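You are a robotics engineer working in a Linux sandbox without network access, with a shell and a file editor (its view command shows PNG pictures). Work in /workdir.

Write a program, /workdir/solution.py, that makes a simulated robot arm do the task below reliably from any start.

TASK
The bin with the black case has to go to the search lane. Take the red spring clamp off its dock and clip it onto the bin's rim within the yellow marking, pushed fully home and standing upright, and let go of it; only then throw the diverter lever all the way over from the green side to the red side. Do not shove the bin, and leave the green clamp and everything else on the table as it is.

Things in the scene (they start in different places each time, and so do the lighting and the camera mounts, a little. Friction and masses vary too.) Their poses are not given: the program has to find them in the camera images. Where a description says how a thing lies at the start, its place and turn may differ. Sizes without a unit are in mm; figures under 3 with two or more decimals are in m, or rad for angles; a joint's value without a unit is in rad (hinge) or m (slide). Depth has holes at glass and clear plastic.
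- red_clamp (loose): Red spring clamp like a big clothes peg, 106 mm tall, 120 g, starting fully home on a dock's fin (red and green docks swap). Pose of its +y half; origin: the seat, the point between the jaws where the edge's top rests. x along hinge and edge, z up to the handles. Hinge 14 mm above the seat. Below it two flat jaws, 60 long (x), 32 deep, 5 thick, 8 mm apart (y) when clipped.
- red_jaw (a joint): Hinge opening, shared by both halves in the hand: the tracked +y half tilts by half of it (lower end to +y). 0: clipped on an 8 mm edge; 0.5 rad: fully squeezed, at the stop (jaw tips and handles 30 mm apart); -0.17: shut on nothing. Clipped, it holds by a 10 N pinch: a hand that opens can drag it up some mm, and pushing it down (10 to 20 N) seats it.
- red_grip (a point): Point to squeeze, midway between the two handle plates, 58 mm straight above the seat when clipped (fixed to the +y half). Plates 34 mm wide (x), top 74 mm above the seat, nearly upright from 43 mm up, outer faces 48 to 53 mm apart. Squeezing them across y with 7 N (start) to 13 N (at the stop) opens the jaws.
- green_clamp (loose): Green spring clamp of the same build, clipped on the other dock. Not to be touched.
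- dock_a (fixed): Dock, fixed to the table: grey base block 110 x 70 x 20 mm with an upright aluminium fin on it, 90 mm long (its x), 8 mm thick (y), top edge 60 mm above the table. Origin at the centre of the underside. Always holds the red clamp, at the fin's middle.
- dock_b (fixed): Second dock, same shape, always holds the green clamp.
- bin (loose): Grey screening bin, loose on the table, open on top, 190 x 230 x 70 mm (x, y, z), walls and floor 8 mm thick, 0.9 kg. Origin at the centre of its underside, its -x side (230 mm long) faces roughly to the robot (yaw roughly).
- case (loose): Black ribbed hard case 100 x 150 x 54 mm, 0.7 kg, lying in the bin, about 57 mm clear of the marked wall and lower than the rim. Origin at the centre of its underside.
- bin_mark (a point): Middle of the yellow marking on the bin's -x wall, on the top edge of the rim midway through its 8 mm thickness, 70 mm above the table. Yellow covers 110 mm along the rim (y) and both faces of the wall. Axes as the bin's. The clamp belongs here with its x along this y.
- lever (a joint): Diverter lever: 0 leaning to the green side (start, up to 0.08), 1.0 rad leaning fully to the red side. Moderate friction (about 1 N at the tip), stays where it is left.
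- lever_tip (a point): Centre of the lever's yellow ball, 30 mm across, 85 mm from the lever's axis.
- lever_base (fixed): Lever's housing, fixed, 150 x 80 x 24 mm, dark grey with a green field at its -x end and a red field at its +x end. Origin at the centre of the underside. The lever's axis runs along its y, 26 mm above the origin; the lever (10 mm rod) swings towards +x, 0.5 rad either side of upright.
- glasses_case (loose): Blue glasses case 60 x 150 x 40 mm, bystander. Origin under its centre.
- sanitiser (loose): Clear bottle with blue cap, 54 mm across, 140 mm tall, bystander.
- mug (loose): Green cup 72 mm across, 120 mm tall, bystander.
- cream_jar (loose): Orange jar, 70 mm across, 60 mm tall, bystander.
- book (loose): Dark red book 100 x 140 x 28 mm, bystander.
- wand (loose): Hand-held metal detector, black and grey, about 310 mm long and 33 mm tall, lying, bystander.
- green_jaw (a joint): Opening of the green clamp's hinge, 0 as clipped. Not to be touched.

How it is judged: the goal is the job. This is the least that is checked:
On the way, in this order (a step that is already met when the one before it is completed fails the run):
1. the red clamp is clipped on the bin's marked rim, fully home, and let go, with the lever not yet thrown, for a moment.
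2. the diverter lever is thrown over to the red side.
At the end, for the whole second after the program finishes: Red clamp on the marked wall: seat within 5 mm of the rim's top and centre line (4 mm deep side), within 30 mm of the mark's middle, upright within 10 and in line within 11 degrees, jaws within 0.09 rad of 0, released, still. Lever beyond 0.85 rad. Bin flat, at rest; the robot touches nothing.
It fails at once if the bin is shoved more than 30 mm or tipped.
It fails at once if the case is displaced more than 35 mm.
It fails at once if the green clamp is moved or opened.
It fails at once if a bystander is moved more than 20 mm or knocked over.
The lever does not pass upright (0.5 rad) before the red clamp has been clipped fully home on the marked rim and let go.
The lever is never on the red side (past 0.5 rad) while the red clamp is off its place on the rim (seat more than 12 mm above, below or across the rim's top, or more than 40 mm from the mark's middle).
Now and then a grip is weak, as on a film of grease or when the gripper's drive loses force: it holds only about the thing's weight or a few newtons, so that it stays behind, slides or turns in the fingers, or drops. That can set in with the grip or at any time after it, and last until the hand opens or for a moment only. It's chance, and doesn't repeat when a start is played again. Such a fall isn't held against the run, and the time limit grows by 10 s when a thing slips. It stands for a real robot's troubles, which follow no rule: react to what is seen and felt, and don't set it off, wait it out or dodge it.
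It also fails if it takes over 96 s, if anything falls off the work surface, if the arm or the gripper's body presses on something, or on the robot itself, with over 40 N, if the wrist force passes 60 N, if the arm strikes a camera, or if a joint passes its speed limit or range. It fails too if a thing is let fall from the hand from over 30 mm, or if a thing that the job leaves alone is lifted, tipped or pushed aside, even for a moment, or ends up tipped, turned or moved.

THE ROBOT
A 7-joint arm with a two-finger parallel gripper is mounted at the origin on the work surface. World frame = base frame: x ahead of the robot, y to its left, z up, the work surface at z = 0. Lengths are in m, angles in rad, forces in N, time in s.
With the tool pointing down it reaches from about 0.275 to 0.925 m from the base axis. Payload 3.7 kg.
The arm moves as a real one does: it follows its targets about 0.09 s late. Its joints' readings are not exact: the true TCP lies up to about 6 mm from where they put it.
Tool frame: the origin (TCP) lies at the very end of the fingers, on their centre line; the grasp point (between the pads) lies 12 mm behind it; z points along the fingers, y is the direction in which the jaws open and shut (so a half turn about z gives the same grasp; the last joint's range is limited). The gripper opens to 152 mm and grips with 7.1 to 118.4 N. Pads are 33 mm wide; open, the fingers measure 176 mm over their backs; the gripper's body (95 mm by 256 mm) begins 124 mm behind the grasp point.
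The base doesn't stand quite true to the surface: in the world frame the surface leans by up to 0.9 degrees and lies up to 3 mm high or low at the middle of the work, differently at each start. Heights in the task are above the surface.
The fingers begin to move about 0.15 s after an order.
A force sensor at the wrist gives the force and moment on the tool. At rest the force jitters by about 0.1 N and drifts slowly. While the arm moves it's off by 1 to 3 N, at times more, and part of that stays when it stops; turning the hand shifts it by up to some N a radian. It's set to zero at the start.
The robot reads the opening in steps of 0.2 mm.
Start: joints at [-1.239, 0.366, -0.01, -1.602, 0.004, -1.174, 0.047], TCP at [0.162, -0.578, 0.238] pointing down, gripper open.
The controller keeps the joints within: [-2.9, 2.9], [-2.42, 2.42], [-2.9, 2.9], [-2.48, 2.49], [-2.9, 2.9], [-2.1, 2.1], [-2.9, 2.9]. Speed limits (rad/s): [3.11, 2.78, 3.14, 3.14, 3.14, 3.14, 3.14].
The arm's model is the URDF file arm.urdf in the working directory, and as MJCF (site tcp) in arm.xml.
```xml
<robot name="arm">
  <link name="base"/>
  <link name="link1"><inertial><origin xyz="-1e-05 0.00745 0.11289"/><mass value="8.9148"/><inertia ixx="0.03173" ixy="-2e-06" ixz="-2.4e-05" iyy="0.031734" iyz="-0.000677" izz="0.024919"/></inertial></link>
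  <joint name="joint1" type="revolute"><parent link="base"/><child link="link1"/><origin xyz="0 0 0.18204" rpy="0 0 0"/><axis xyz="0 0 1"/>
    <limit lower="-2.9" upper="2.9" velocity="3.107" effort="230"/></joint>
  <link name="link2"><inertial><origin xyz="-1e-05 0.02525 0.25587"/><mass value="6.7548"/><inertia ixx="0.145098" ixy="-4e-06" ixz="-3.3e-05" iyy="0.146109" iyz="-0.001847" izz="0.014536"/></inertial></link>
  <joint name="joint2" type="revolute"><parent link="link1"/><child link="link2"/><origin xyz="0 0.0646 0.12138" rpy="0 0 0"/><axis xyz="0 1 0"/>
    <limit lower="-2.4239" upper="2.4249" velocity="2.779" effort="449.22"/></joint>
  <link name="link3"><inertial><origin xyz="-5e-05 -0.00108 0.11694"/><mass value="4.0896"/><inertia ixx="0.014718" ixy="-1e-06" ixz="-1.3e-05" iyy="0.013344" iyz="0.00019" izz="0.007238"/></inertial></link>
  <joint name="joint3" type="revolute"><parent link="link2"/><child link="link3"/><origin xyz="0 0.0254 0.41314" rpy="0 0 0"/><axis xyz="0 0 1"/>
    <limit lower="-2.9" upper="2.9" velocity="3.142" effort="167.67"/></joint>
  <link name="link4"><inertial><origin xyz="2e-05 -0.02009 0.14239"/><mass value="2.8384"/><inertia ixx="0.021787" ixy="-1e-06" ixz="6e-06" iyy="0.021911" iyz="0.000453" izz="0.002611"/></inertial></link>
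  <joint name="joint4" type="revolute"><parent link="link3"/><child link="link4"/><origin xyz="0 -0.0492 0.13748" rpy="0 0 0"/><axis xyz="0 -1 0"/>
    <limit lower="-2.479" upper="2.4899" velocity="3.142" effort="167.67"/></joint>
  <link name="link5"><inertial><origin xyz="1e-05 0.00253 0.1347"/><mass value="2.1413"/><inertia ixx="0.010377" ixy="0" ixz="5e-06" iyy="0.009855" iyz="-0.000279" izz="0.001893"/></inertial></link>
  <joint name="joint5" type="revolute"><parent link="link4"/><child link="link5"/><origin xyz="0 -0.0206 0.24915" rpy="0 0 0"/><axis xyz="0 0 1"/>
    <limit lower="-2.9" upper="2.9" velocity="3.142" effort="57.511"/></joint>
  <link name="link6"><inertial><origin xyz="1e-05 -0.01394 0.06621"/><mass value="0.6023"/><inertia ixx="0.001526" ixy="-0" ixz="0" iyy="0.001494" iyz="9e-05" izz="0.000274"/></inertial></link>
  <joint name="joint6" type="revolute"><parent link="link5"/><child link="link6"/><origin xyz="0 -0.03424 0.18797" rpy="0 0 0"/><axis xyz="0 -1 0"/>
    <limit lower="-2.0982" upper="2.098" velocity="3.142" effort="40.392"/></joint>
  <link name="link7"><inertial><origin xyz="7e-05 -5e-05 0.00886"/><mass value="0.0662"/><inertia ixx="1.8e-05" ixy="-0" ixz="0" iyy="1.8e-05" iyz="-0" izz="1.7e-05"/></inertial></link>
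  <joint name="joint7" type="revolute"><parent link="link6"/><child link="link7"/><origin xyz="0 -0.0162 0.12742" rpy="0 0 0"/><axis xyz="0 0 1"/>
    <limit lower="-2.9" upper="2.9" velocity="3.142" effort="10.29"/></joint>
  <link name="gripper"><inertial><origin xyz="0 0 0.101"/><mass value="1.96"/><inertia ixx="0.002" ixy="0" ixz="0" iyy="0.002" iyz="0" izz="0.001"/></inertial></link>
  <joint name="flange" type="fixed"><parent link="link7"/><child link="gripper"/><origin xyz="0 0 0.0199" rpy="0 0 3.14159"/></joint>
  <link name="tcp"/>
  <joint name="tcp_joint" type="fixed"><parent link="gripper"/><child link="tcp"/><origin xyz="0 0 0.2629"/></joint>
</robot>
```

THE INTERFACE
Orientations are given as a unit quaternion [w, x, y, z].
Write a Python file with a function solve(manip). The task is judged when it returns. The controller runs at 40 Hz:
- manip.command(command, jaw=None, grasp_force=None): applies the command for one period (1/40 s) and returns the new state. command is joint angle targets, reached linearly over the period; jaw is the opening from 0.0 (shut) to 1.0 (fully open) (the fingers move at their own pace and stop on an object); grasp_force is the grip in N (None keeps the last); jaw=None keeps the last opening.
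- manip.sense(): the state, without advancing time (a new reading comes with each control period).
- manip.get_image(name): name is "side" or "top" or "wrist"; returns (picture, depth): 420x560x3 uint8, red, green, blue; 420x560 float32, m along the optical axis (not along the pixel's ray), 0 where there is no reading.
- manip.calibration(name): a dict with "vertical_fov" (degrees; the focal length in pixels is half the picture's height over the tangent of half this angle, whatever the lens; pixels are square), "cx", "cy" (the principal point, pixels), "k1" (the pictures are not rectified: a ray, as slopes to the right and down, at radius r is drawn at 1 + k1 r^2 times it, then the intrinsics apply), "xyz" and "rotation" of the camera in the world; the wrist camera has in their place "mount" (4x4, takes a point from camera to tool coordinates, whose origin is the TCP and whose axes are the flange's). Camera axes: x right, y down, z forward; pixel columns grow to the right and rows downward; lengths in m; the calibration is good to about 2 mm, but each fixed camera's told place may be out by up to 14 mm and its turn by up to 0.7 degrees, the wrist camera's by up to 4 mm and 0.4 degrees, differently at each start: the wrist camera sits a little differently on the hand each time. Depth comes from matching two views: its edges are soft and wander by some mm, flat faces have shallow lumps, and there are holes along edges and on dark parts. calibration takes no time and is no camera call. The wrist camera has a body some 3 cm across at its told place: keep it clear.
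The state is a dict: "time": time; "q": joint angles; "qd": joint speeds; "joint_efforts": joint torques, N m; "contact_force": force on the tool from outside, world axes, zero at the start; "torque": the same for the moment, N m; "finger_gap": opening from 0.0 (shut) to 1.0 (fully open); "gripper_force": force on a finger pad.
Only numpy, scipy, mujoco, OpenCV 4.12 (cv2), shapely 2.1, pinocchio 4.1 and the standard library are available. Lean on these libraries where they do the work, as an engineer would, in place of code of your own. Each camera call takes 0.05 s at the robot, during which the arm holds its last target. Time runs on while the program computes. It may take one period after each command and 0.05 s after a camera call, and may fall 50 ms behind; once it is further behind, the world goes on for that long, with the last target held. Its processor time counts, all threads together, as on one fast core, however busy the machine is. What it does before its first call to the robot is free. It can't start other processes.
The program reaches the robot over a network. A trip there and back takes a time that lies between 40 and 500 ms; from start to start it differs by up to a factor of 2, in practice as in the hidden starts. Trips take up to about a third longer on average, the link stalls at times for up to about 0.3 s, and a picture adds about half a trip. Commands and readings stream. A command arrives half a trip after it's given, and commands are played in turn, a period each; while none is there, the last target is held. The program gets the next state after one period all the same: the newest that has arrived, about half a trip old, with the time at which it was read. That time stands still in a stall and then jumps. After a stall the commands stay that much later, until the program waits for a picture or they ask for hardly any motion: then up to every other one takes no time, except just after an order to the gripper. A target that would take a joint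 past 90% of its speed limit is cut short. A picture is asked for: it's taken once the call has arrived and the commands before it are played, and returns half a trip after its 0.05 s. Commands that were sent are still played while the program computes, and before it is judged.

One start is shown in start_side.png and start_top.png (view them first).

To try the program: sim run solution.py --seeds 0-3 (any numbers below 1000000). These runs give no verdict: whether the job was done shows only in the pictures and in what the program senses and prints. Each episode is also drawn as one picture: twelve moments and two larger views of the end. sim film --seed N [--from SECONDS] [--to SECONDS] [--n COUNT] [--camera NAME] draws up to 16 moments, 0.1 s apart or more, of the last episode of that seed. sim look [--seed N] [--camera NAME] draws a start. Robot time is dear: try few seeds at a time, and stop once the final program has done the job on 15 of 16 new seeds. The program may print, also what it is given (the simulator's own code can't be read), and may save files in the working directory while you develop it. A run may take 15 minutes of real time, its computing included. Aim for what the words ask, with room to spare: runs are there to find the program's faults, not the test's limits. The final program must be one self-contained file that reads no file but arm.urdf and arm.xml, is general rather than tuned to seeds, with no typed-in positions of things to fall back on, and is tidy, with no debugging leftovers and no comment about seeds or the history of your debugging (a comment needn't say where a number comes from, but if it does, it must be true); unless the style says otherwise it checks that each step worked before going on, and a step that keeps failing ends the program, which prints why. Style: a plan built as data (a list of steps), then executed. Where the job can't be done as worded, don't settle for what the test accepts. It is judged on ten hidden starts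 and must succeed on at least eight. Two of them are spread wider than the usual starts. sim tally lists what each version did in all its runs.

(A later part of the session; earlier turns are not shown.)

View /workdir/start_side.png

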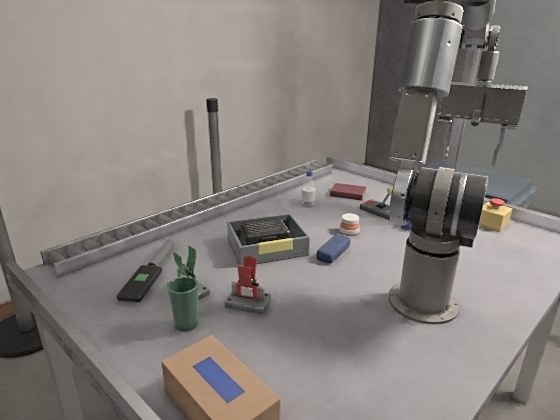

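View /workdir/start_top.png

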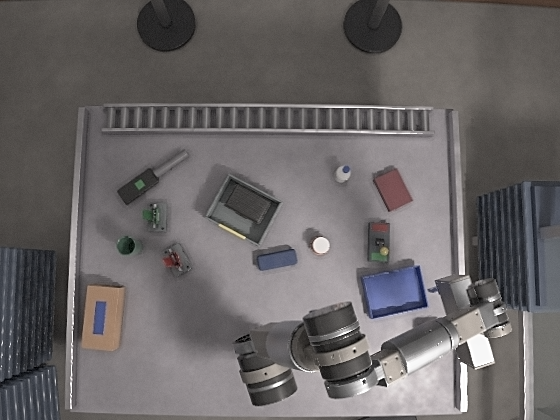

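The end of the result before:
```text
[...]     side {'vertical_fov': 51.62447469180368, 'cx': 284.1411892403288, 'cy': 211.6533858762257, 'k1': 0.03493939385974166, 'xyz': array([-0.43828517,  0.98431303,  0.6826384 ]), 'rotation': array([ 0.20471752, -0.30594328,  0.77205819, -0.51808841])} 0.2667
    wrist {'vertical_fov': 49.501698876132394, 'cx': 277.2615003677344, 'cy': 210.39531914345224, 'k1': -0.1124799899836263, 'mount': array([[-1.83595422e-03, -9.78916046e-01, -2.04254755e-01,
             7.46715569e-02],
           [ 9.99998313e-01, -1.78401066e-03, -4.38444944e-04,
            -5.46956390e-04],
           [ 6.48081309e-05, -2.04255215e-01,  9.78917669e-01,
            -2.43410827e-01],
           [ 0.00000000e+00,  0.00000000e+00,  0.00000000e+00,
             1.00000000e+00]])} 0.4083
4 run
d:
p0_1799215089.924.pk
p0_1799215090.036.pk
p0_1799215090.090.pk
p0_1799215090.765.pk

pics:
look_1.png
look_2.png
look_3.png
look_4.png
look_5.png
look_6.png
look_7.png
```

```bash
cd /workdir; cat > lib.py <<'E'
import numpy as np, cv2, mujoco, pickle, glob
from scipy.spatial.transform import Rotation as Rot
M=mujoco.MjModel.from_xml_path('arm.xml'); D=mujoco.MjData(M)
def fk(q):
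    D.qpos[:]=q; mujoco.mj_kinematics(M,D); T=np.eye(4); T[:3,:3]=D.site_xmat[0].reshape(3,3); T[:3,3]=D.site_xpos[0]; return T
def rays(c):
    f=210/np.tan(np.radians(c['vertical_fov'])/2)
    u,v=np.meshgrid(np.arange(560),np.arange(420)); d=np.stack([(u-c['cx'])/f,(v-c['cy'])/f],-1); r=d.copy()
    for _ in range(8): r=d/(1+c['k1']*(r**2).sum(-1,keepdims=True))
    return np.dstack([r,np.ones((420,560))])
def pose(c,q=None):
    if 'mount' in c: return fk(q)@c['mount']
    T=np.eye(4); T[:3,:3]=Rot.from_quat(c['rotation'],scalar_first=True).as_matrix(); T[:3,3]=c['xyz']; return T
def cloud(d,c,q=None):
    T=pose(c,q); return (rays(c)*d[...,None])@T[:3,:3].T+T[:3,3]
def cm(z,lo,hi,valid):
    o=cv2.applyColorMap(np.clip((z-lo)/(hi-lo)*255,0,255).astype(np.uint8),cv2.COLORMAP_TURBO); o[~valid]=0; return o
E
python -c "
from lib import *
o=pickle.load(open(sorted(glob.glob('d/p0*'))[0],'rb'))
print(fk(o['s']['q']))
rows=[]
for n in ['top','side','wrist']:
    (im,d),c=o[n]; P=cloud(d,c,o['s']['q'])
    a=im[...,::-1]; b=cm(P[...,2],-.02,.14,d>0)
    if n=='top': a,b=[cv2.resize(x[100:310,110:390+30],(840,630),interpolation=cv2.INTER_NEAREST) for x in (a,b)]
    else: a,b=[cv2.resize(x,(840,630)) for x in (a,b)]
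    rows.append(np.hstack([a,b]))
cv2.imwrite('m.png',np.vstack(rows))
"
```

View /workdir/m.png

```text
[[ 2.70532012e-01 -9.62710928e-01 -3.13983700e-04  1.62227621e-01]
 [-9.62709813e-01 -2.70532178e-01  1.46854650e-03 -5.77149983e-01]
 [-1.49872846e-03 -9.50136515e-05 -9.99998872e-01  2.37761643e-01]
 [ 0.00000000e+00  0.00000000e+00  0.00000000e+00  1.00000000e+00]]
```

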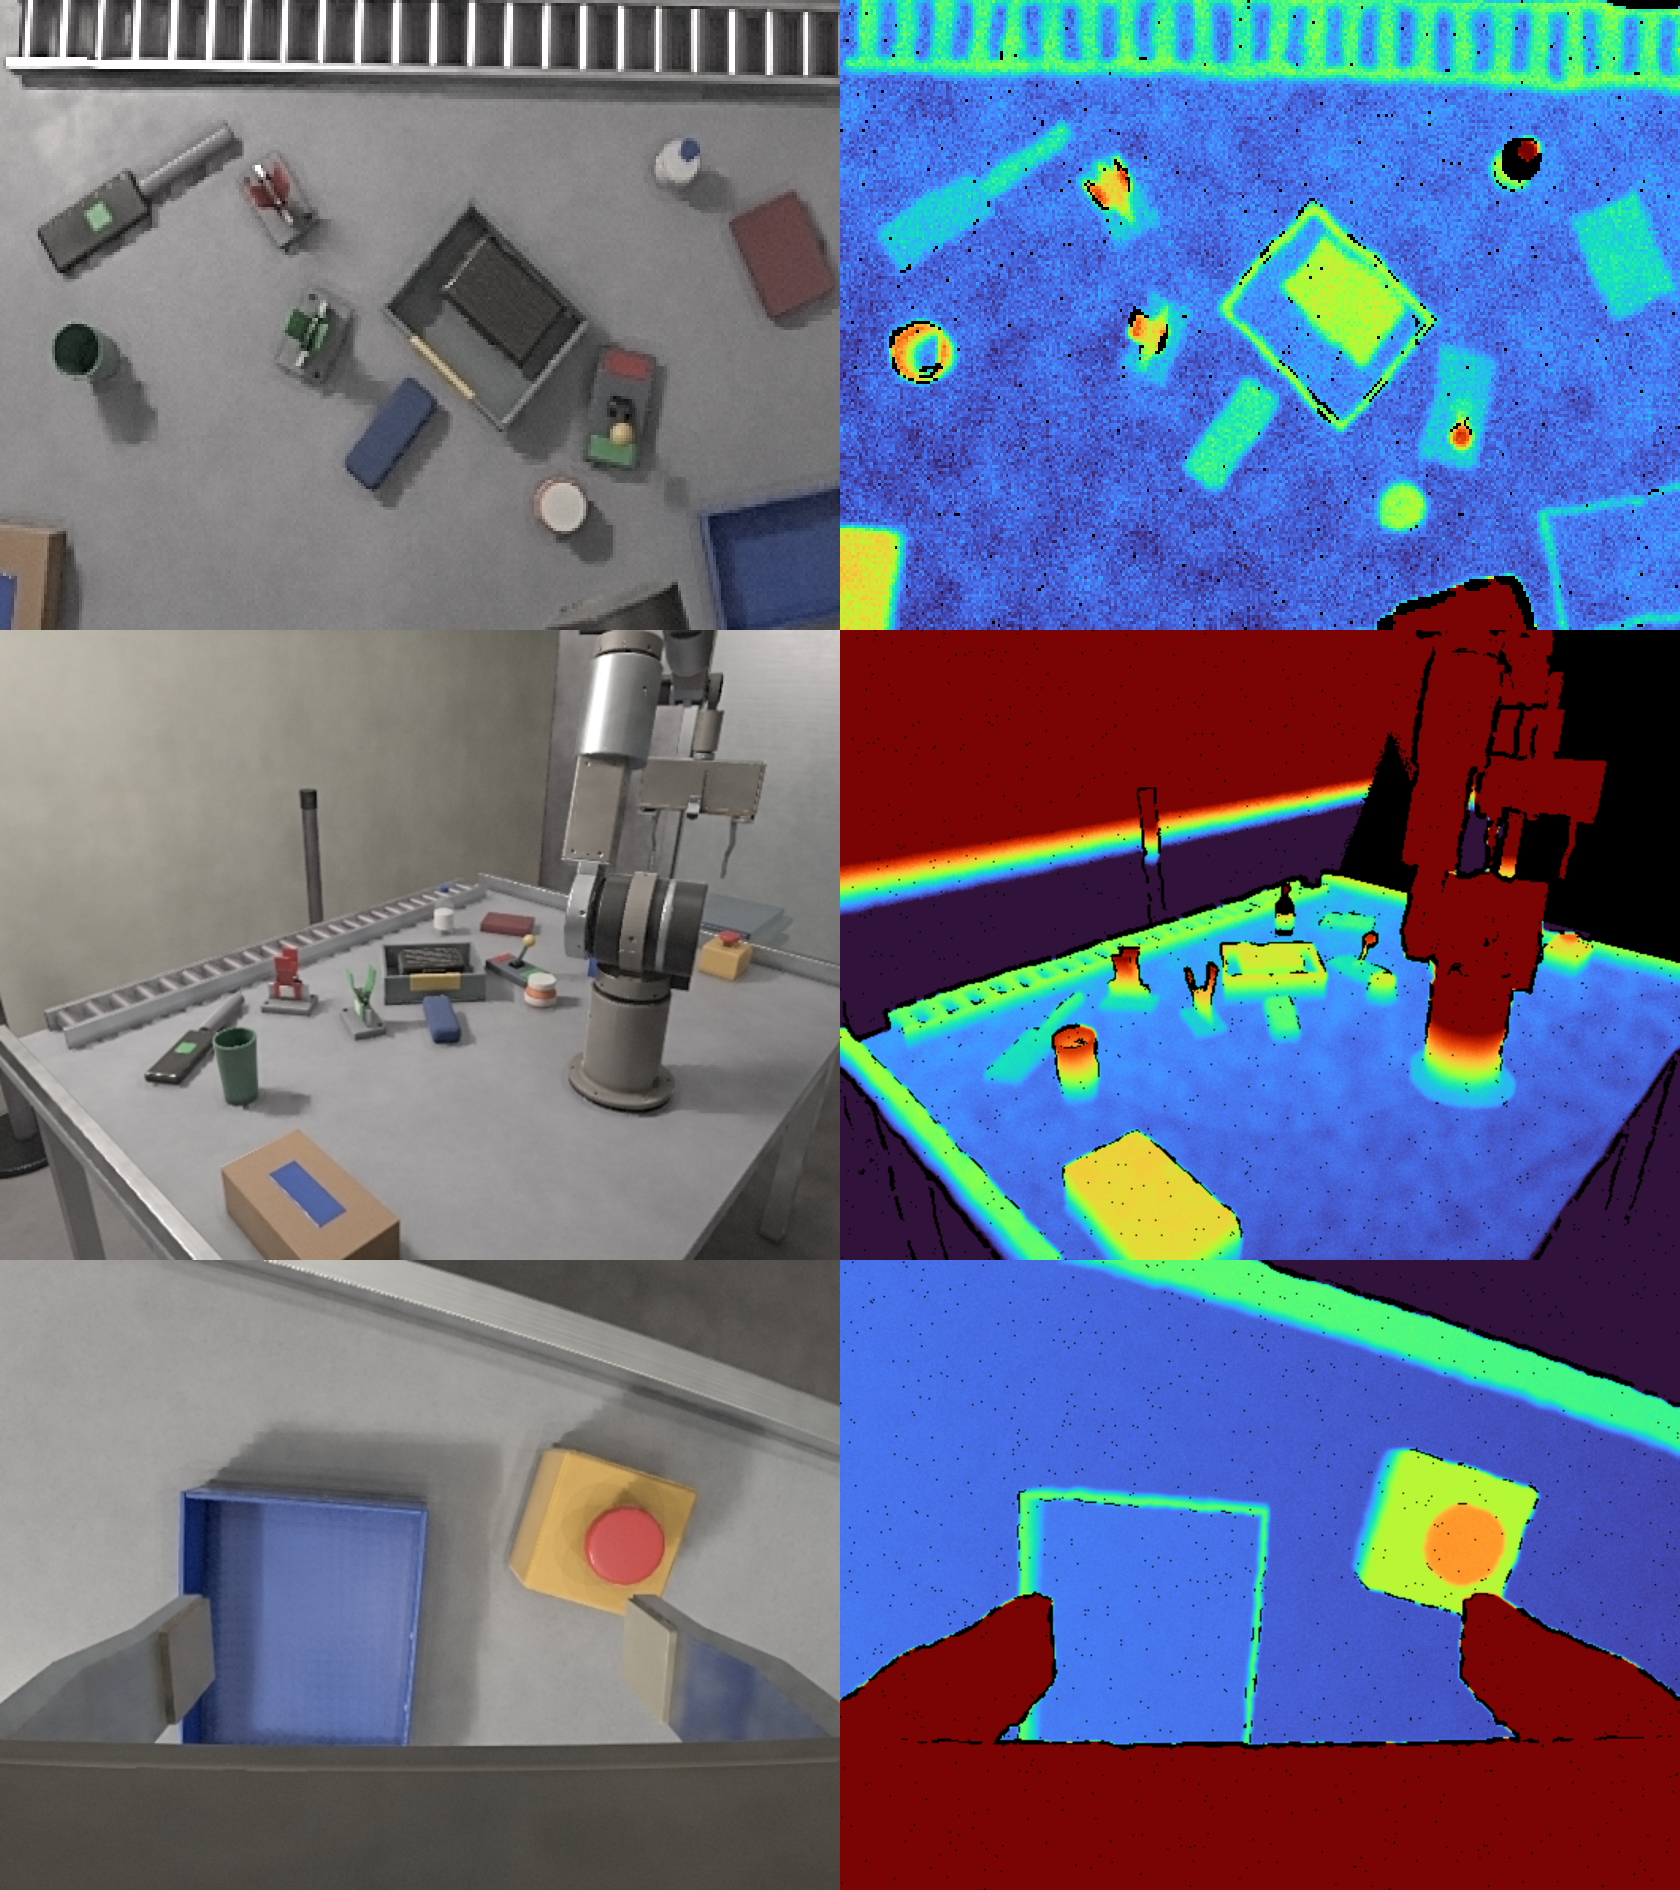

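```bash
cd /workdir; cat > t1.py <<'E'
from lib import *
for f in sorted(glob.glob('d/p0*')):
    o=pickle.load(open(f,'rb'))
    (im,d),c=o['top']; P=cloud(d,c)
    h=cv2.cvtColor(im,cv2.COLOR_RGB2HSV).astype(int)
    H,S,V=h[...,0],h[...,1],h[...,2]
    print(f)
    for n,m in dict(red=((H<8)|(H>170))&(S>90)&(V>40),yel=(H>14)&(H<35)&(S>80)&(V>80),grn=(H>45)&(H<85)&(S>70)&(V>40)).items():
        k,l,st,ce=cv2.connectedComponentsWithStats(cv2.dilate(m.astype(np.uint8),np.ones((3,3))))
        for i in range(1,k):
            s=(l==i)&m&(d>0)
            if s.sum()>6:
                p=P[s]
                if p[:,2].mean()>-.05: print(' ',n,s.sum(),np.median(p,0).round(3),np.sqrt(np.linalg.eigvalsh(np.cov(p[:,:2].T))).round(4),np.median(h[s],0))
E
python t1.py
```

```text
d/p0_1799215089.924.pk
  red 61 [0.661 0.236 0.086] [0.0076 0.0139] [  0. 104.  84.]
  red 60 [ 0.462 -0.265  0.025] [0.0054 0.014 ] [  1.  103.5 122.5]
  yel 15 [ 0.368 -0.249  0.113] [0.0042 0.0047] [ 21.  86. 153.]
  grn 30 [0.492 0.189 0.088] [0.0067 0.0096] [62. 77. 68.]
  grn 20 [0.46  0.516 0.091] [0.003  0.0111] [72. 73. 43.]
  grn 23 [ 0.355 -0.24   0.028] [0.0027 0.009 ] [ 57.  73. 120.]
d/p0_1799215090.036.pk
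  red 28 [ 0.614 -0.404  0.017] [0.0033 0.0121] [  1.  94. 131.]
  red 78 [0.448 0.378 0.078] [0.0097 0.0146] [  0.  110.5  76.5]
  grn 43 [0.414 0.54  0.063] [0.0047 0.0118] [69. 74. 48.]
  grn 27 [0.299 0.436 0.09 ] [0.0045 0.0067] [62. 77. 83.]
d/p0_1799215090.090.pk
  red 79 [ 0.648 -0.336  0.035] [0.0188 0.0311] [178.  92. 100.]
  red 76 [ 0.569 -0.263  0.028] [0.0065 0.0146] [  0.  112.  135.5]
  red 76 [0.406 0.22  0.092] [0.0091 0.011 ] [  0.  110.5  67.5]
  yel 15 [0.529 0.01  0.058] [0.0005 0.0195] [20. 90. 99.]
  yel 9 [ 0.471 -0.265  0.115] [0.003  0.0042] [ 22.  85. 182.]
  grn 12 [0.531 0.379 0.09 ] [0.0038 0.0066] [62. 75. 58.]
  grn 16 [0.469 0.51  0.076] [0.0024 0.0113] [70.  73.  42.5]
  grn 11 [ 0.459 -0.266  0.032] [0.0021 0.0103] [ 53.  74. 110.]
d/p0_1799215090.765.pk
  red 37 [ 0.495 -0.409  0.031] [0.0036 0.0126] [  1.  99. 131.]
  red 83 [0.339 0.319 0.092] [0.009  0.0118] [  0. 124.  82.]
  grn 7 [0.648 0.263 0.089] [0.0015 0.0045] [63. 73. 55.]
  grn 30 [0.485 0.523 0.09 ] [0.0052 0.0139] [70. 73. 43.]
```

```bash
cd /workdir; sed -i 's/&(S>90)&(V>40)/\&(S>70)\&(V>30)/; s/(S>80)&(V>80)/(S>50)\&(V>70)/; s/(S>70)&(V>40))\.items/(S>45)\&(V>35)).items/' t1.py; python t1.py
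```

```text
d/p0_1799215089.924.pk
  red 87 [0.664 0.237 0.085] [0.0096 0.0138] [  0. 101.  87.]
  red 669 [ 0.612 -0.484  0.031] [0.0243 0.035 ] [179.  77.  97.]
  red 99 [ 0.462 -0.265  0.025] [0.0079 0.0156] [  0.  96. 119.]
  yel 115 [ 0.454 -0.002  0.043] [0.0057 0.0284] [ 20.  58. 142.]
  yel 48 [ 0.372 -0.247  0.101] [0.0071 0.0103] [ 21.   73.5 152. ]
  grn 15 [0.635 0.493 0.026] [0.0053 0.006 ] [ 61.  48. 175.]
  grn 71 [0.49  0.188 0.083] [0.0094 0.0124] [62. 70. 64.]
  grn 131 [0.463 0.511 0.076] [0.0074 0.0161] [71. 68. 44.]
  grn 99 [ 0.351 -0.24   0.027] [0.0077 0.0156] [ 63.  62. 121.]
d/p0_1799215090.036.pk
  red 747 [ 0.619 -0.578  0.016] [0.0274 0.0363] [179.  81.  95.]
  red 79 [ 0.616 -0.405  0.017] [0.0069 0.0143] [  1.  86. 126.]
  red 115 [0.449 0.38  0.078] [0.0107 0.0161] [  0. 101.  88.]
  yel 66 [ 0.538 -0.36   0.082] [0.0089 0.0124] [ 26.  61. 164.]
  yel 99 [ 0.476 -0.077  0.029] [0.0061 0.0297] [ 25.  56. 152.]
  grn 69 [0.582 0.51  0.024] [0.0097 0.0099] [ 62.  54. 157.]
  grn 82 [ 0.522 -0.35   0.021] [0.0073 0.0136] [ 61.  56. 132.]
  grn 148 [0.415 0.537 0.066] [0.0068 0.0146] [68.  67.5 55. ]
  grn 69 [0.302 0.435 0.082] [0.0083 0.0111] [62. 67. 82.]
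d/p0_1799215090.090.pk
  red 770 [ 0.66  -0.334  0.033] [0.0265 0.0375] [178.  87. 102.]
  red 116 [ 0.57  -0.264  0.028] [0.0088 0.0164] [  0.  100.5 132. ]
  red 102 [0.405 0.218 0.09 ] [0.0102 0.0117] [  0.  108.5  67. ]
  yel 131 [ 0.533 -0.013  0.053] [0.0071 0.0291] [ 21.  65. 132.]
  yel 54 [ 0.475 -0.265  0.1  ] [0.0074 0.0105] [ 22.   69.  161.5]
  grn 73 [0.528 0.38  0.096] [0.0088 0.0101] [60. 65. 59.]
  grn 76 [0.47  0.508 0.073] [0.0059 0.0149] [71. 68. 44.]
  grn 71 [ 0.455 -0.261  0.029] [0.0062 0.015 ] [ 62.  62. 115.]
d/p0_1799215090.765.pk
  red 743 [ 0.648 -0.467  0.034] [0.0253 0.0364] [178.  81. 101.]
  red 93 [ 0.495 -0.408  0.029] [0.0073 0.0155] [  0.  86. 128.]
  red 111 [0.339 0.316 0.093] [0.0101 0.0144] [  0. 117.  85.]
  yel 118 [ 0.53  -0.016  0.062] [0.0046 0.0274] [ 24.  56. 193.]
  yel 39 [ 0.405 -0.412  0.113] [0.0079 0.0138] [ 25.  67. 195.]
  grn 61 [0.647 0.271 0.098] [0.0088 0.0131] [62. 55. 68.]
  grn 64 [0.662 0.535 0.039] [0.0089 0.0094] [ 62.   52.  144.5]
  grn 119 [0.488 0.521 0.089] [0.0075 0.0165] [69. 68. 44.]
  grn 50 [ 0.385 -0.41   0.032] [0.0055 0.0121] [ 61.   53.5 128. ]
```

```bash
cd /workdir; cat > base.py <<'E'
import cv2, mujoco, numpy as np, pickle, time
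from scipy.spatial.transform import Rotation as Rot
DT=1/40
def down(yaw):
    c,s=np.cos(yaw),np.sin(yaw); return np.array([[c,s,0],[s,-c,0],[0,0,-1.]])
class Arm:
    def __init__(s,m):
        s.m=m; s.M=mujoco.MjModel.from_xml_path('arm.xml'); s.D=mujoco.MjData(s.M); s.st=m.sense(); s.q=s.st['q'].copy(); s.log=[]; s.shots=[]
    def fk(s,q):
        s.D.qpos[:]=q; mujoco.mj_kinematics(s.M,s.D); return s.D.site_xpos[0].copy(), s.D.site_xmat[0].reshape(3,3).copy()
    def ik(s,p,R,q):
        q=q.copy(); J=np.zeros((6,7))
        for _ in range(60):
            pp,RR=s.fk(q); e=np.r_[p-pp,Rot.from_matrix(R@RR.T).as_rotvec()]
            if np.abs(e).max()<1e-5: break
            mujoco.mj_comPos(s.M,s.D); mujoco.mj_jacSite(s.M,s.D,J[:3],J[3:],0); J[:,2]=0
            dq=J.T@np.linalg.solve(J@J.T+1e-4*np.eye(6),e); q+=dq*min(1,.4/np.abs(dq).max())
        return q
    def step(s,q=None,**k):
        if q is not None: s.q=q
        s.st=s.m.command(s.q,**k); s.log.append(dict(s.st,cmd=s.q.copy()))
    def wait(s,t,**k):
        for i in range(int(t/DT)): s.step(**k); k={}
    def movej(s,p,R):
        q0=s.q; q1=s.ik(p,R,q0); T=max(.5,1.9*np.abs(q1-q0).max()/1.8); n=int(T/DT)
        for i in range(1,n+1):
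            u=i/n; s.step(q0+(q1-q0)*u**3*(10-15*u+6*u*u))
    def movel(s,p,R,T):
        p0,R0=s.fk(s.q); w=Rot.from_matrix(R@R0.T).as_rotvec(); n=int(T/DT)
        for i in range(1,n+1):
            u=i/n; u=u**3*(10-15*u+6*u*u); s.step(s.ik(p0+(p-p0)*u,Rot.from_rotvec(w*u).as_matrix()@R0,s.q))
    def shot(s,tag,n='wrist'):
        im=s.m.get_image(n); s.step(); s.shots.append((tag,n,im,s.m.calibration(n),s.st)); return im
    def save(s,name): pickle.dump((s.shots,s.log),open(f'd/{name}.pk','wb'))
def rays(c):
    f=210/np.tan(np.radians(c['vertical_fov'])/2)
    u,v=np.meshgrid(np.arange(560),np.arange(420)); d=np.stack([(u-c['cx'])/f,(v-c['cy'])/f],-1); r=d.copy()
    for _ in range(4): r=d/(1+c['k1']*(r**2).sum(-1,keepdims=True))
    return np.dstack([r,np.ones((420,560))])
def coarse(a):
    im,d=a.shot('top','top'); c=a.m.calibration('top')
    P=(rays(c)*d[...,None])@Rot.from_quat(c['rotation'],scalar_first=True).as_matrix().T+c['xyz']
    h=cv2.cvtColor(im,cv2.COLOR_RGB2HSV).astype(int); H,S,V=h[...,0],h[...,1],h[...,2]
    def bl(m):
        k,l=cv2.connectedComponents(cv2.dilate(m.astype(np.uint8),np.ones((3,3))))
        return [p for p in (P[(l==i)&m&(d>0)] for i in range(1,k)) if len(p)>25 and p[:,0].mean()>.25 and p[:,2].mean()>0]
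    r=max(bl(((H<8)|(H>170))&(S>70)&(V>30)),key=lambda p:np.median(p[:,2]))
    y=bl((H>14)&(H<35)&(S>50)&(V>70)); mk=max(y,key=lambda p:p[:,:2].var(0).sum()); b=max(y,key=lambda p:np.median(p[:,2]))
    v=np.linalg.eigh(np.cov(mk[:,:2].T))[1][:,1]; v*=np.sign(v[1])
    return np.median(r,0),np.median(mk,0),np.arctan2(v[1],v[0]),np.median(b,0)
E
cat base.py > p1.py; cat >> p1.py <<'E'
def solve(m):
    a=Arm(m); r,mk,yaw,b=coarse(a); print(r,mk,yaw,b)
    a.shot('start')
    a.movej(np.r_[b[:2],.22],down(0)); a.wait(.3,jaw=.5); a.shot('lever')
    a.movej(np.r_[mk[:2],.2],down(yaw-np.pi)); a.wait(.3); a.shot('bin'); print(a.q)
    a.movej(np.r_[r[:2],.22],down(0)); a.wait(.3); a.shot('c0')
    a.movej(np.r_[r[:2],.16],down(0)); a.wait(.3); a.shot('c1')
    a.movej(np.r_[r[:2],.16],down(np.pi/2)); a.wait(.3); a.shot('c2')
    a.wait(.8,jaw=0); a.shot('c3')
    a.save('p1_%d'%(r[0]*1000))
E
sim run p1.py --seeds 0-1; ls d pics
```

```text
seed 0: ran (11.72 s)
  peaks (forces smoothed over 0.04 s; joint_speed as a share of its limit): {'wrist_N': 5.62, 'joint_speed': 0.57}
  printed:
    [0.33924861 0.31630275 0.09292711] [ 0.53042863 -0.01604192  0.06178476] 1.283318694891475 [ 0.40460405 -0.41161007  0.11285247]
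    [ 0.03474969  0.28392099 -0.00998116 -1.81952641  0.00324496 -1.03816046
      1.88179711]
seed 1: ran (10.97 s, 0.05 s of it while the program computed)
  peaks (forces smoothed over 0.04 s; joint_speed as a share of its limit): {'wrist_N': 10.31, 'joint_speed': 0.59}
  printed:
    [0.44936128 0.38021241 0.07799336] [ 0.47636641 -0.07658636  0.02925042] 1.8025524412066634 [ 0.5380625  -0.35972743  0.08247447]
    [-0.08817744  0.20538856 -0.01001563 -1.92595436  0.0024118  -1.01026071
      1.23977801]
seed 0 drawn, picture: /workdir/pics/film_6_0.png
seed 1 drawn, picture: /workdir/pics/film_6_1.png
2 run
d:
p0_1799215089.924.pk
p0_1799215090.036.pk
p0_1799215090.090.pk
p0_1799215090.765.pk
p1_339.pk
p1_449.pk

pics:
film_6_0.png
film_6_1.png
look_1.png
look_2.png
look_3.png
look_4.png
look_5.png
look_6.png
look_7.png
```

```bash
cd /workdir; cat > show.py <<'E'
from lib import *
import sys
shots,log=pickle.load(open(sys.argv[1],'rb'))[:2]
sel=sys.argv[2:]
T=[]
for i,(tag,n,(im,d),c,st) in enumerate(shots):
    if sel and tag not in sel and str(i) not in sel: continue
    P=cloud(d,c,st['q']); a=im[...,::-1].copy(); cv2.putText(a,f"{i} {tag} {st['time']:.1f}",(5,410),0,.6,(0,255,255),1)
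    T.append(np.hstack([a,cm(P[...,2],-.02,.16,d>0)]))
if len(T)%2: T.append(T[0]*0)
cv2.imwrite('m.png',np.vstack([np.hstack(T[i:i+2]) for i in range(0,len(T),2)]))
E
python show.py d/p1_339.pk lever bin c0 c1 c2 c3
```

View /workdir/m.png

View /workdir/pics/film_6_0.png

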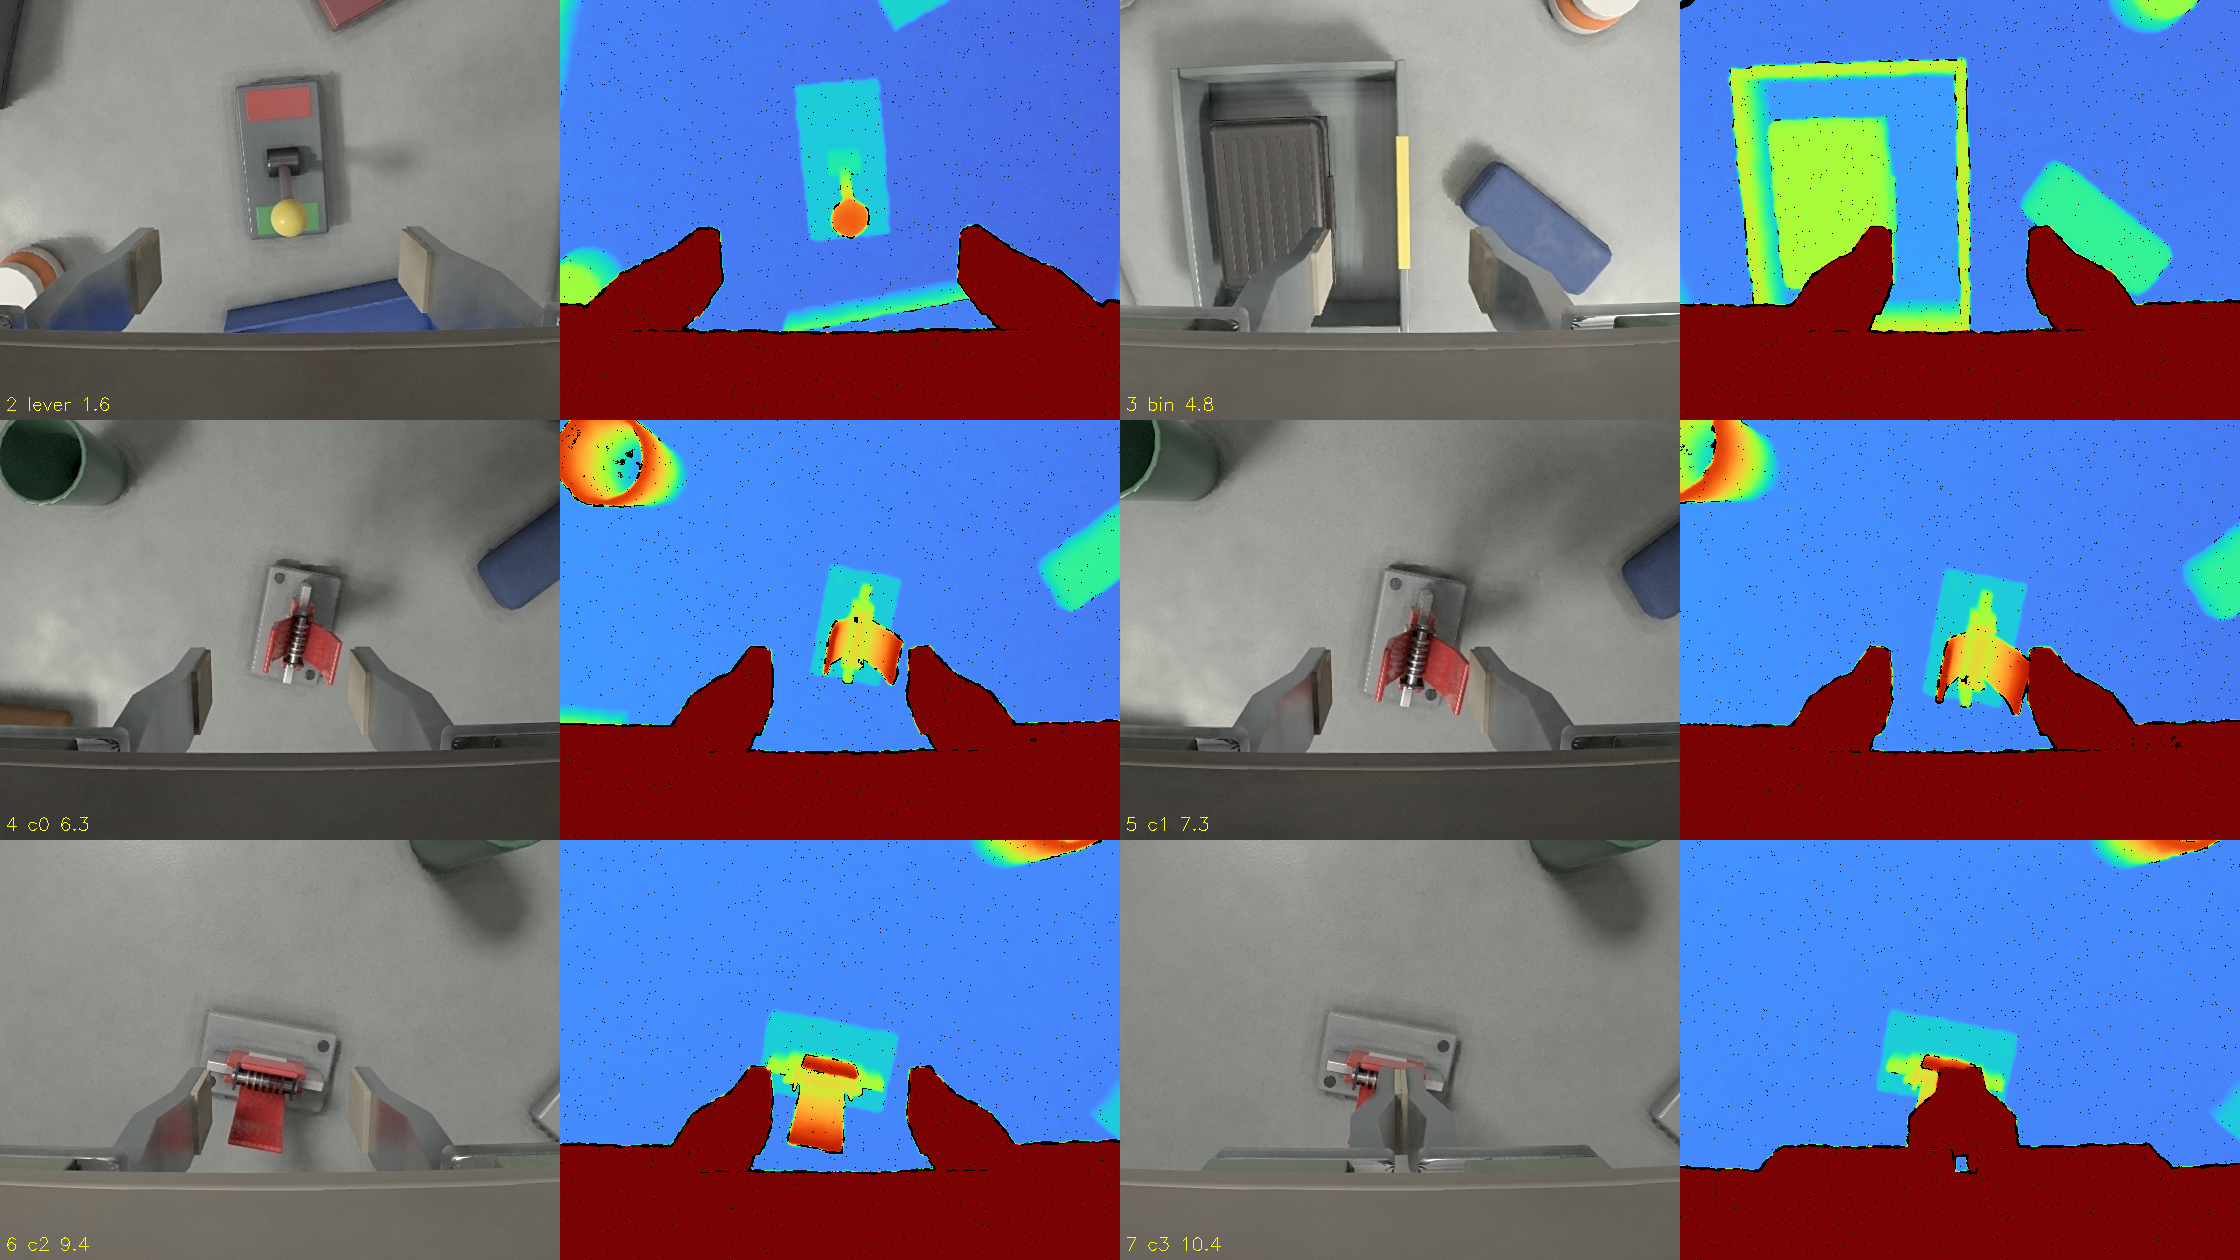

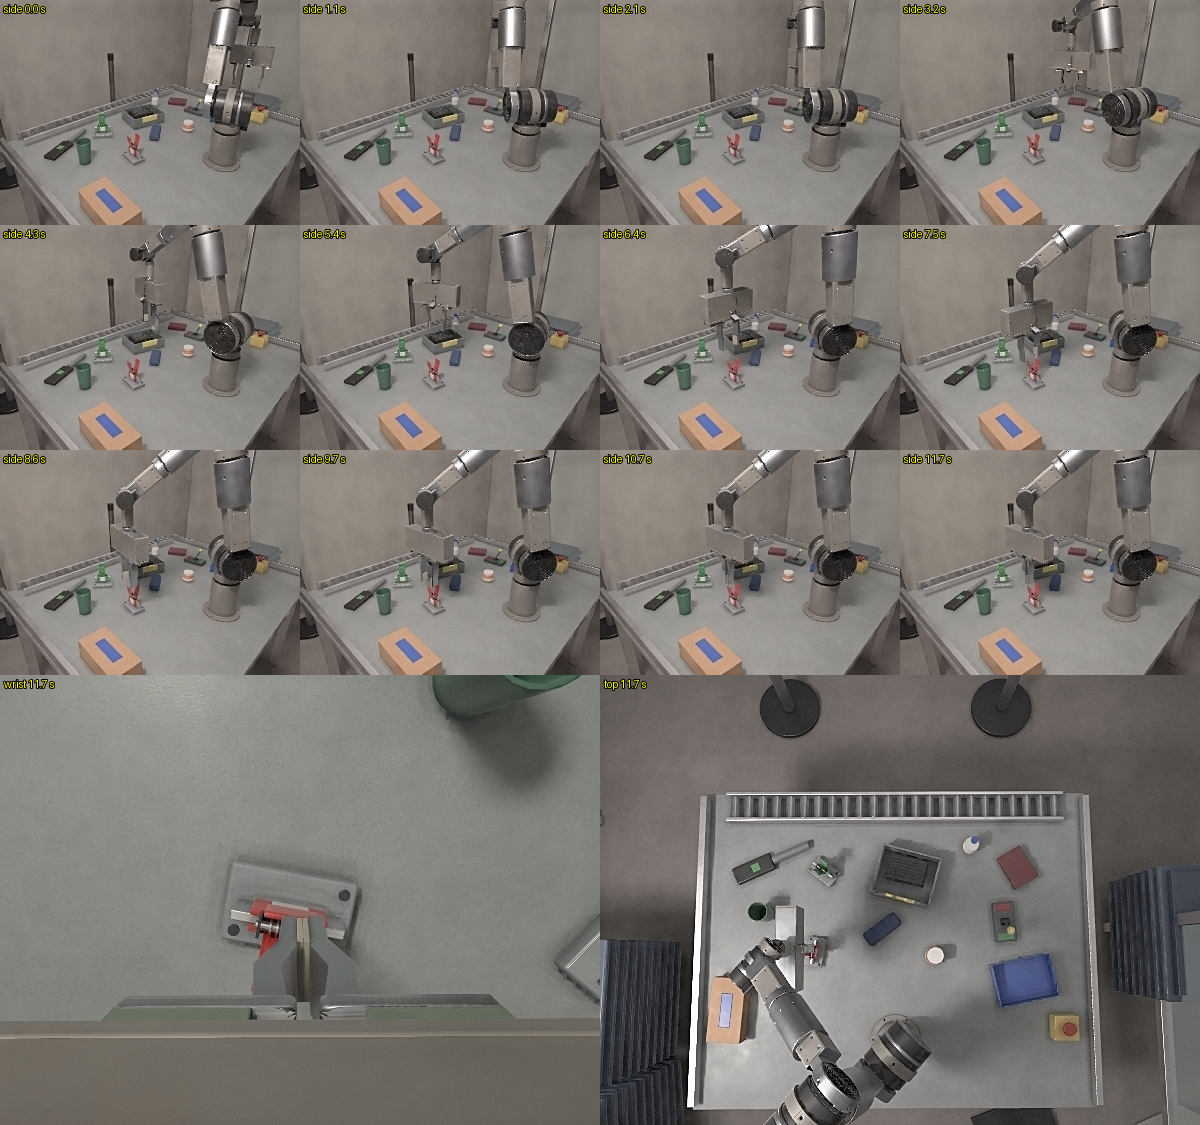

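```bash
cd /workdir; cat >> lib.py <<'E'
def scat(p,col,i,j,cen,half=.08,size=560):
    im=np.full((size,size,3),255,np.uint8); k=size/2/half
    for g in np.arange(-half,half+1e-6,.01):
        a=int(size/2+g*k); c=(150,150,150) if abs(g)<1e-6 else (225,225,225); cv2.line(im,(a,0),(a,size),c); cv2.line(im,(0,a),(size,a),c)
    for a,c in zip(p,col):
        cv2.circle(im,(int(size/2+(a[i]-cen[0])*k),int(size/2-(a[j]-cen[1])*k)),1,[int(x) for x in c[::-1]],-1)
    return im
def plane(P,d):
    p=P[::4,::4][d[::4,::4]>0]; p=p[np.abs(p[:,2])<.03]; c=np.array([0,0,np.median(p[:,2])]); A=np.c_[p[:,:2],np.ones(len(p))]
    for t in (.012,.006,.003,.002):
        k=np.abs(A@c-p[:,2])<t; c=np.linalg.lstsq(A[k],p[k,2],rcond=None)[0]
    return c
E
cat > t2.py <<'E'
from lib import *
rows=[]
for f in ['d/p1_339.pk','d/p1_449.pk']:
  shots,log=pickle.load(open(f,'rb')); row=[]
  for tag,n,(im,d),c,st in shots[1:]:
    P=cloud(d,c,st['q']); pl=plane(P,d); h=P[...,2]-(P[...,:2]@pl[:2]+pl[2])
    tcp=fk(st['q'])[:3,3]
    print(tag,'plane',pl.round(4),'z under tcp',(pl@[*tcp[:2],1]).round(4),st['contact_force'].round(1),st['finger_gap'])
    if tag[0]=='c':
        near=(np.linalg.norm(P[...,:2]-tcp[:2],axis=-1)<.1)&(d>0)&(h<.15)
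        b=P[near&(abs(h-.02)<.004)][:,:2].astype(np.float32); (cx,cy),(w,hh),an=cv2.minAreaRect(b); an=np.radians(an+(90 if w<hh else 0))
        print('   base',round(cx,4),round(cy,4),round(w,4),round(hh,4),np.degrees(an).round(1), 'h',np.median(h[near&(abs(h-.02)<.006)]))
        Q=np.c_[(P[near][:,:2]-[cx,cy])@np.array([[np.cos(an),-np.sin(an)],[np.sin(an),np.cos(an)]]),h[near]]
        if tag=='c1': row+=[scat(Q,im[near],1,2,(0,.06)),scat(Q,im[near],0,2,(0,.06))]
    if tag=='c2':
        Q=(rays(c)*d[...,None])@c['mount'][:3,:3].T+c['mount'][:3,3]; k=(d>0)&(Q[...,2]<.015)&(Q[...,2]>-.1)
        row+=[scat(Q[k],im[k],1,2,(0,-.04)),scat(Q[k],im[k],0,2,(0,-.04))]
  rows.append(np.hstack(row))
cv2.imwrite('m.png',np.vstack(rows))
for s in log:
    if 1.3<s['time']<3: print(round(s['time'],3),round(s['finger_gap']*152,1),end='; ')
E
python t2.py
```

View /workdir/m.png

```text
start plane [0.0045 0.0165 0.0141] z under tcp 0.0053 [-0.  -0.1 -0.1] 0.9996983210912908
lever plane [-0.0011  0.0125  0.0116] z under tcp 0.006 [-5.4 -2.4 -0.1] 0.7308499475341029
bin plane [0.0065 0.0081 0.0054] z under tcp 0.0087 [ 1.9 -1.3 -0.6] 0.4998491605456454
c0 plane [-0.0019  0.0141  0.0075] z under tcp 0.0114 [-5.  -2.2 -0.2] 0.4998491605456454
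   base 0.3078 0.3128 0.1284 0.1637 133.9 h 0.019954568668344955
c1 plane [-0.0008  0.015   0.0066] z under tcp 0.0111 [-5.2 -2.3 -0.3] 0.4998491605456454
   base 0.3075 0.3079 0.1371 0.1607 133.7 h 0.01999490193820325
c2 plane [-0.0052  0.0073  0.0106] z under tcp 0.0111 [-3.2 -9.  -0.1] 0.4998491605456454
   base 0.3314 0.2842 0.132 0.1482 143.0 h 0.019930201650254324
c3 plane [-0.0051  0.0074  0.0105] z under tcp 0.0111 [-3.5 -8.9  0.1] 0.0026101783840503674
   base 0.334 0.2768 0.1175 0.129 168.2 h 0.019978956189204596
start plane [-0.0119  0.0053  0.0156] z under tcp 0.0106 [-0.   0.1 -0.1] 0.9996983210912908
lever plane [-0.0161  0.0008  0.013 ] z under tcp 0.0041 [ 0.6  4.  -0.2] 0.6812565582371459
bin plane [-0.0097  0.0015  0.0101] z under tcp 0.0054 [-0.3  0.7 -0. ] 0.4998491605456454
c0 plane [-0.0158 -0.0007  0.0118] z under tcp 0.0045 [ 1.3  3.6 -0.3] 0.4998491605456454
   base 0.4301 0.3769 0.1518 0.1779 113.9 h 0.020009197753909084
c1 plane [-0.0144  0.0007  0.0112] z under tcp 0.005 [1.1 4.3 0.2] 0.4998491605456454
   base 0.4268 0.3964 0.175 0.1468 74.9 h 0.01998895197605573
c2 plane [-0.0129 -0.0024  0.0122] z under tcp 0.0055 [-3.1  5.5  0.1] 0.4998491605456454
   base 0.4368 0.3719 0.1463 0.1971 122.5 h 0.01999882684089796
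c3 plane [-0.013  -0.0024  0.0122] z under tcp 0.0055 [-3.2  5.6  0.2] 0.0026101783840503674
   base 0.4253 0.393 0.1728 0.1507 89.5 h 0.019943338222391055
1.308 152.0; 1.358 152.0; 1.383 152.0; 1.408 152.0; 1.425 151.8; 1.675 103.6; 1.7 98.0; 1.717 94.2; 1.75 86.7; 1.775 82.3; 1.8 79.7; 1.825 78.2; 1.85 77.4; 1.875 76.8; 1.892 76.6; 1.917 76.4; 1.95 76.2; 1.967 76.2; 1.992 76.0; 2.017 76.0; 2.042 76.0; 2.067 76.0; 2.1 76.0; 2.125 76.0; 2.15 76.0; 2.175 76.0; 2.2 76.0; 2.225 76.0; 2.25 76.0; 2.275 76.0; 2.292 76.0; 2.317 76.0; 2.342 76.0; 2.375 76.0; 2.392 76.0; 2.417 76.0; 2.45 76.0; 2.475 76.0; 2.5 76.0; 2.525 76.0; 2.55 76.0; 2.575 76.0; 2.592 76.0; 2.617 76.0; 2.65 76.0; 2.667 76.0; 2.683 76.0; 2.725 76.0; 2.75 76.0; 2.775 76.0; 2.792 76.0; 2.817 76.0; 2.842 76.0; 2.875 76.0; 2.9 76.0; 2.917 76.0; 2.95 76.0; 2.975 76.0;
```

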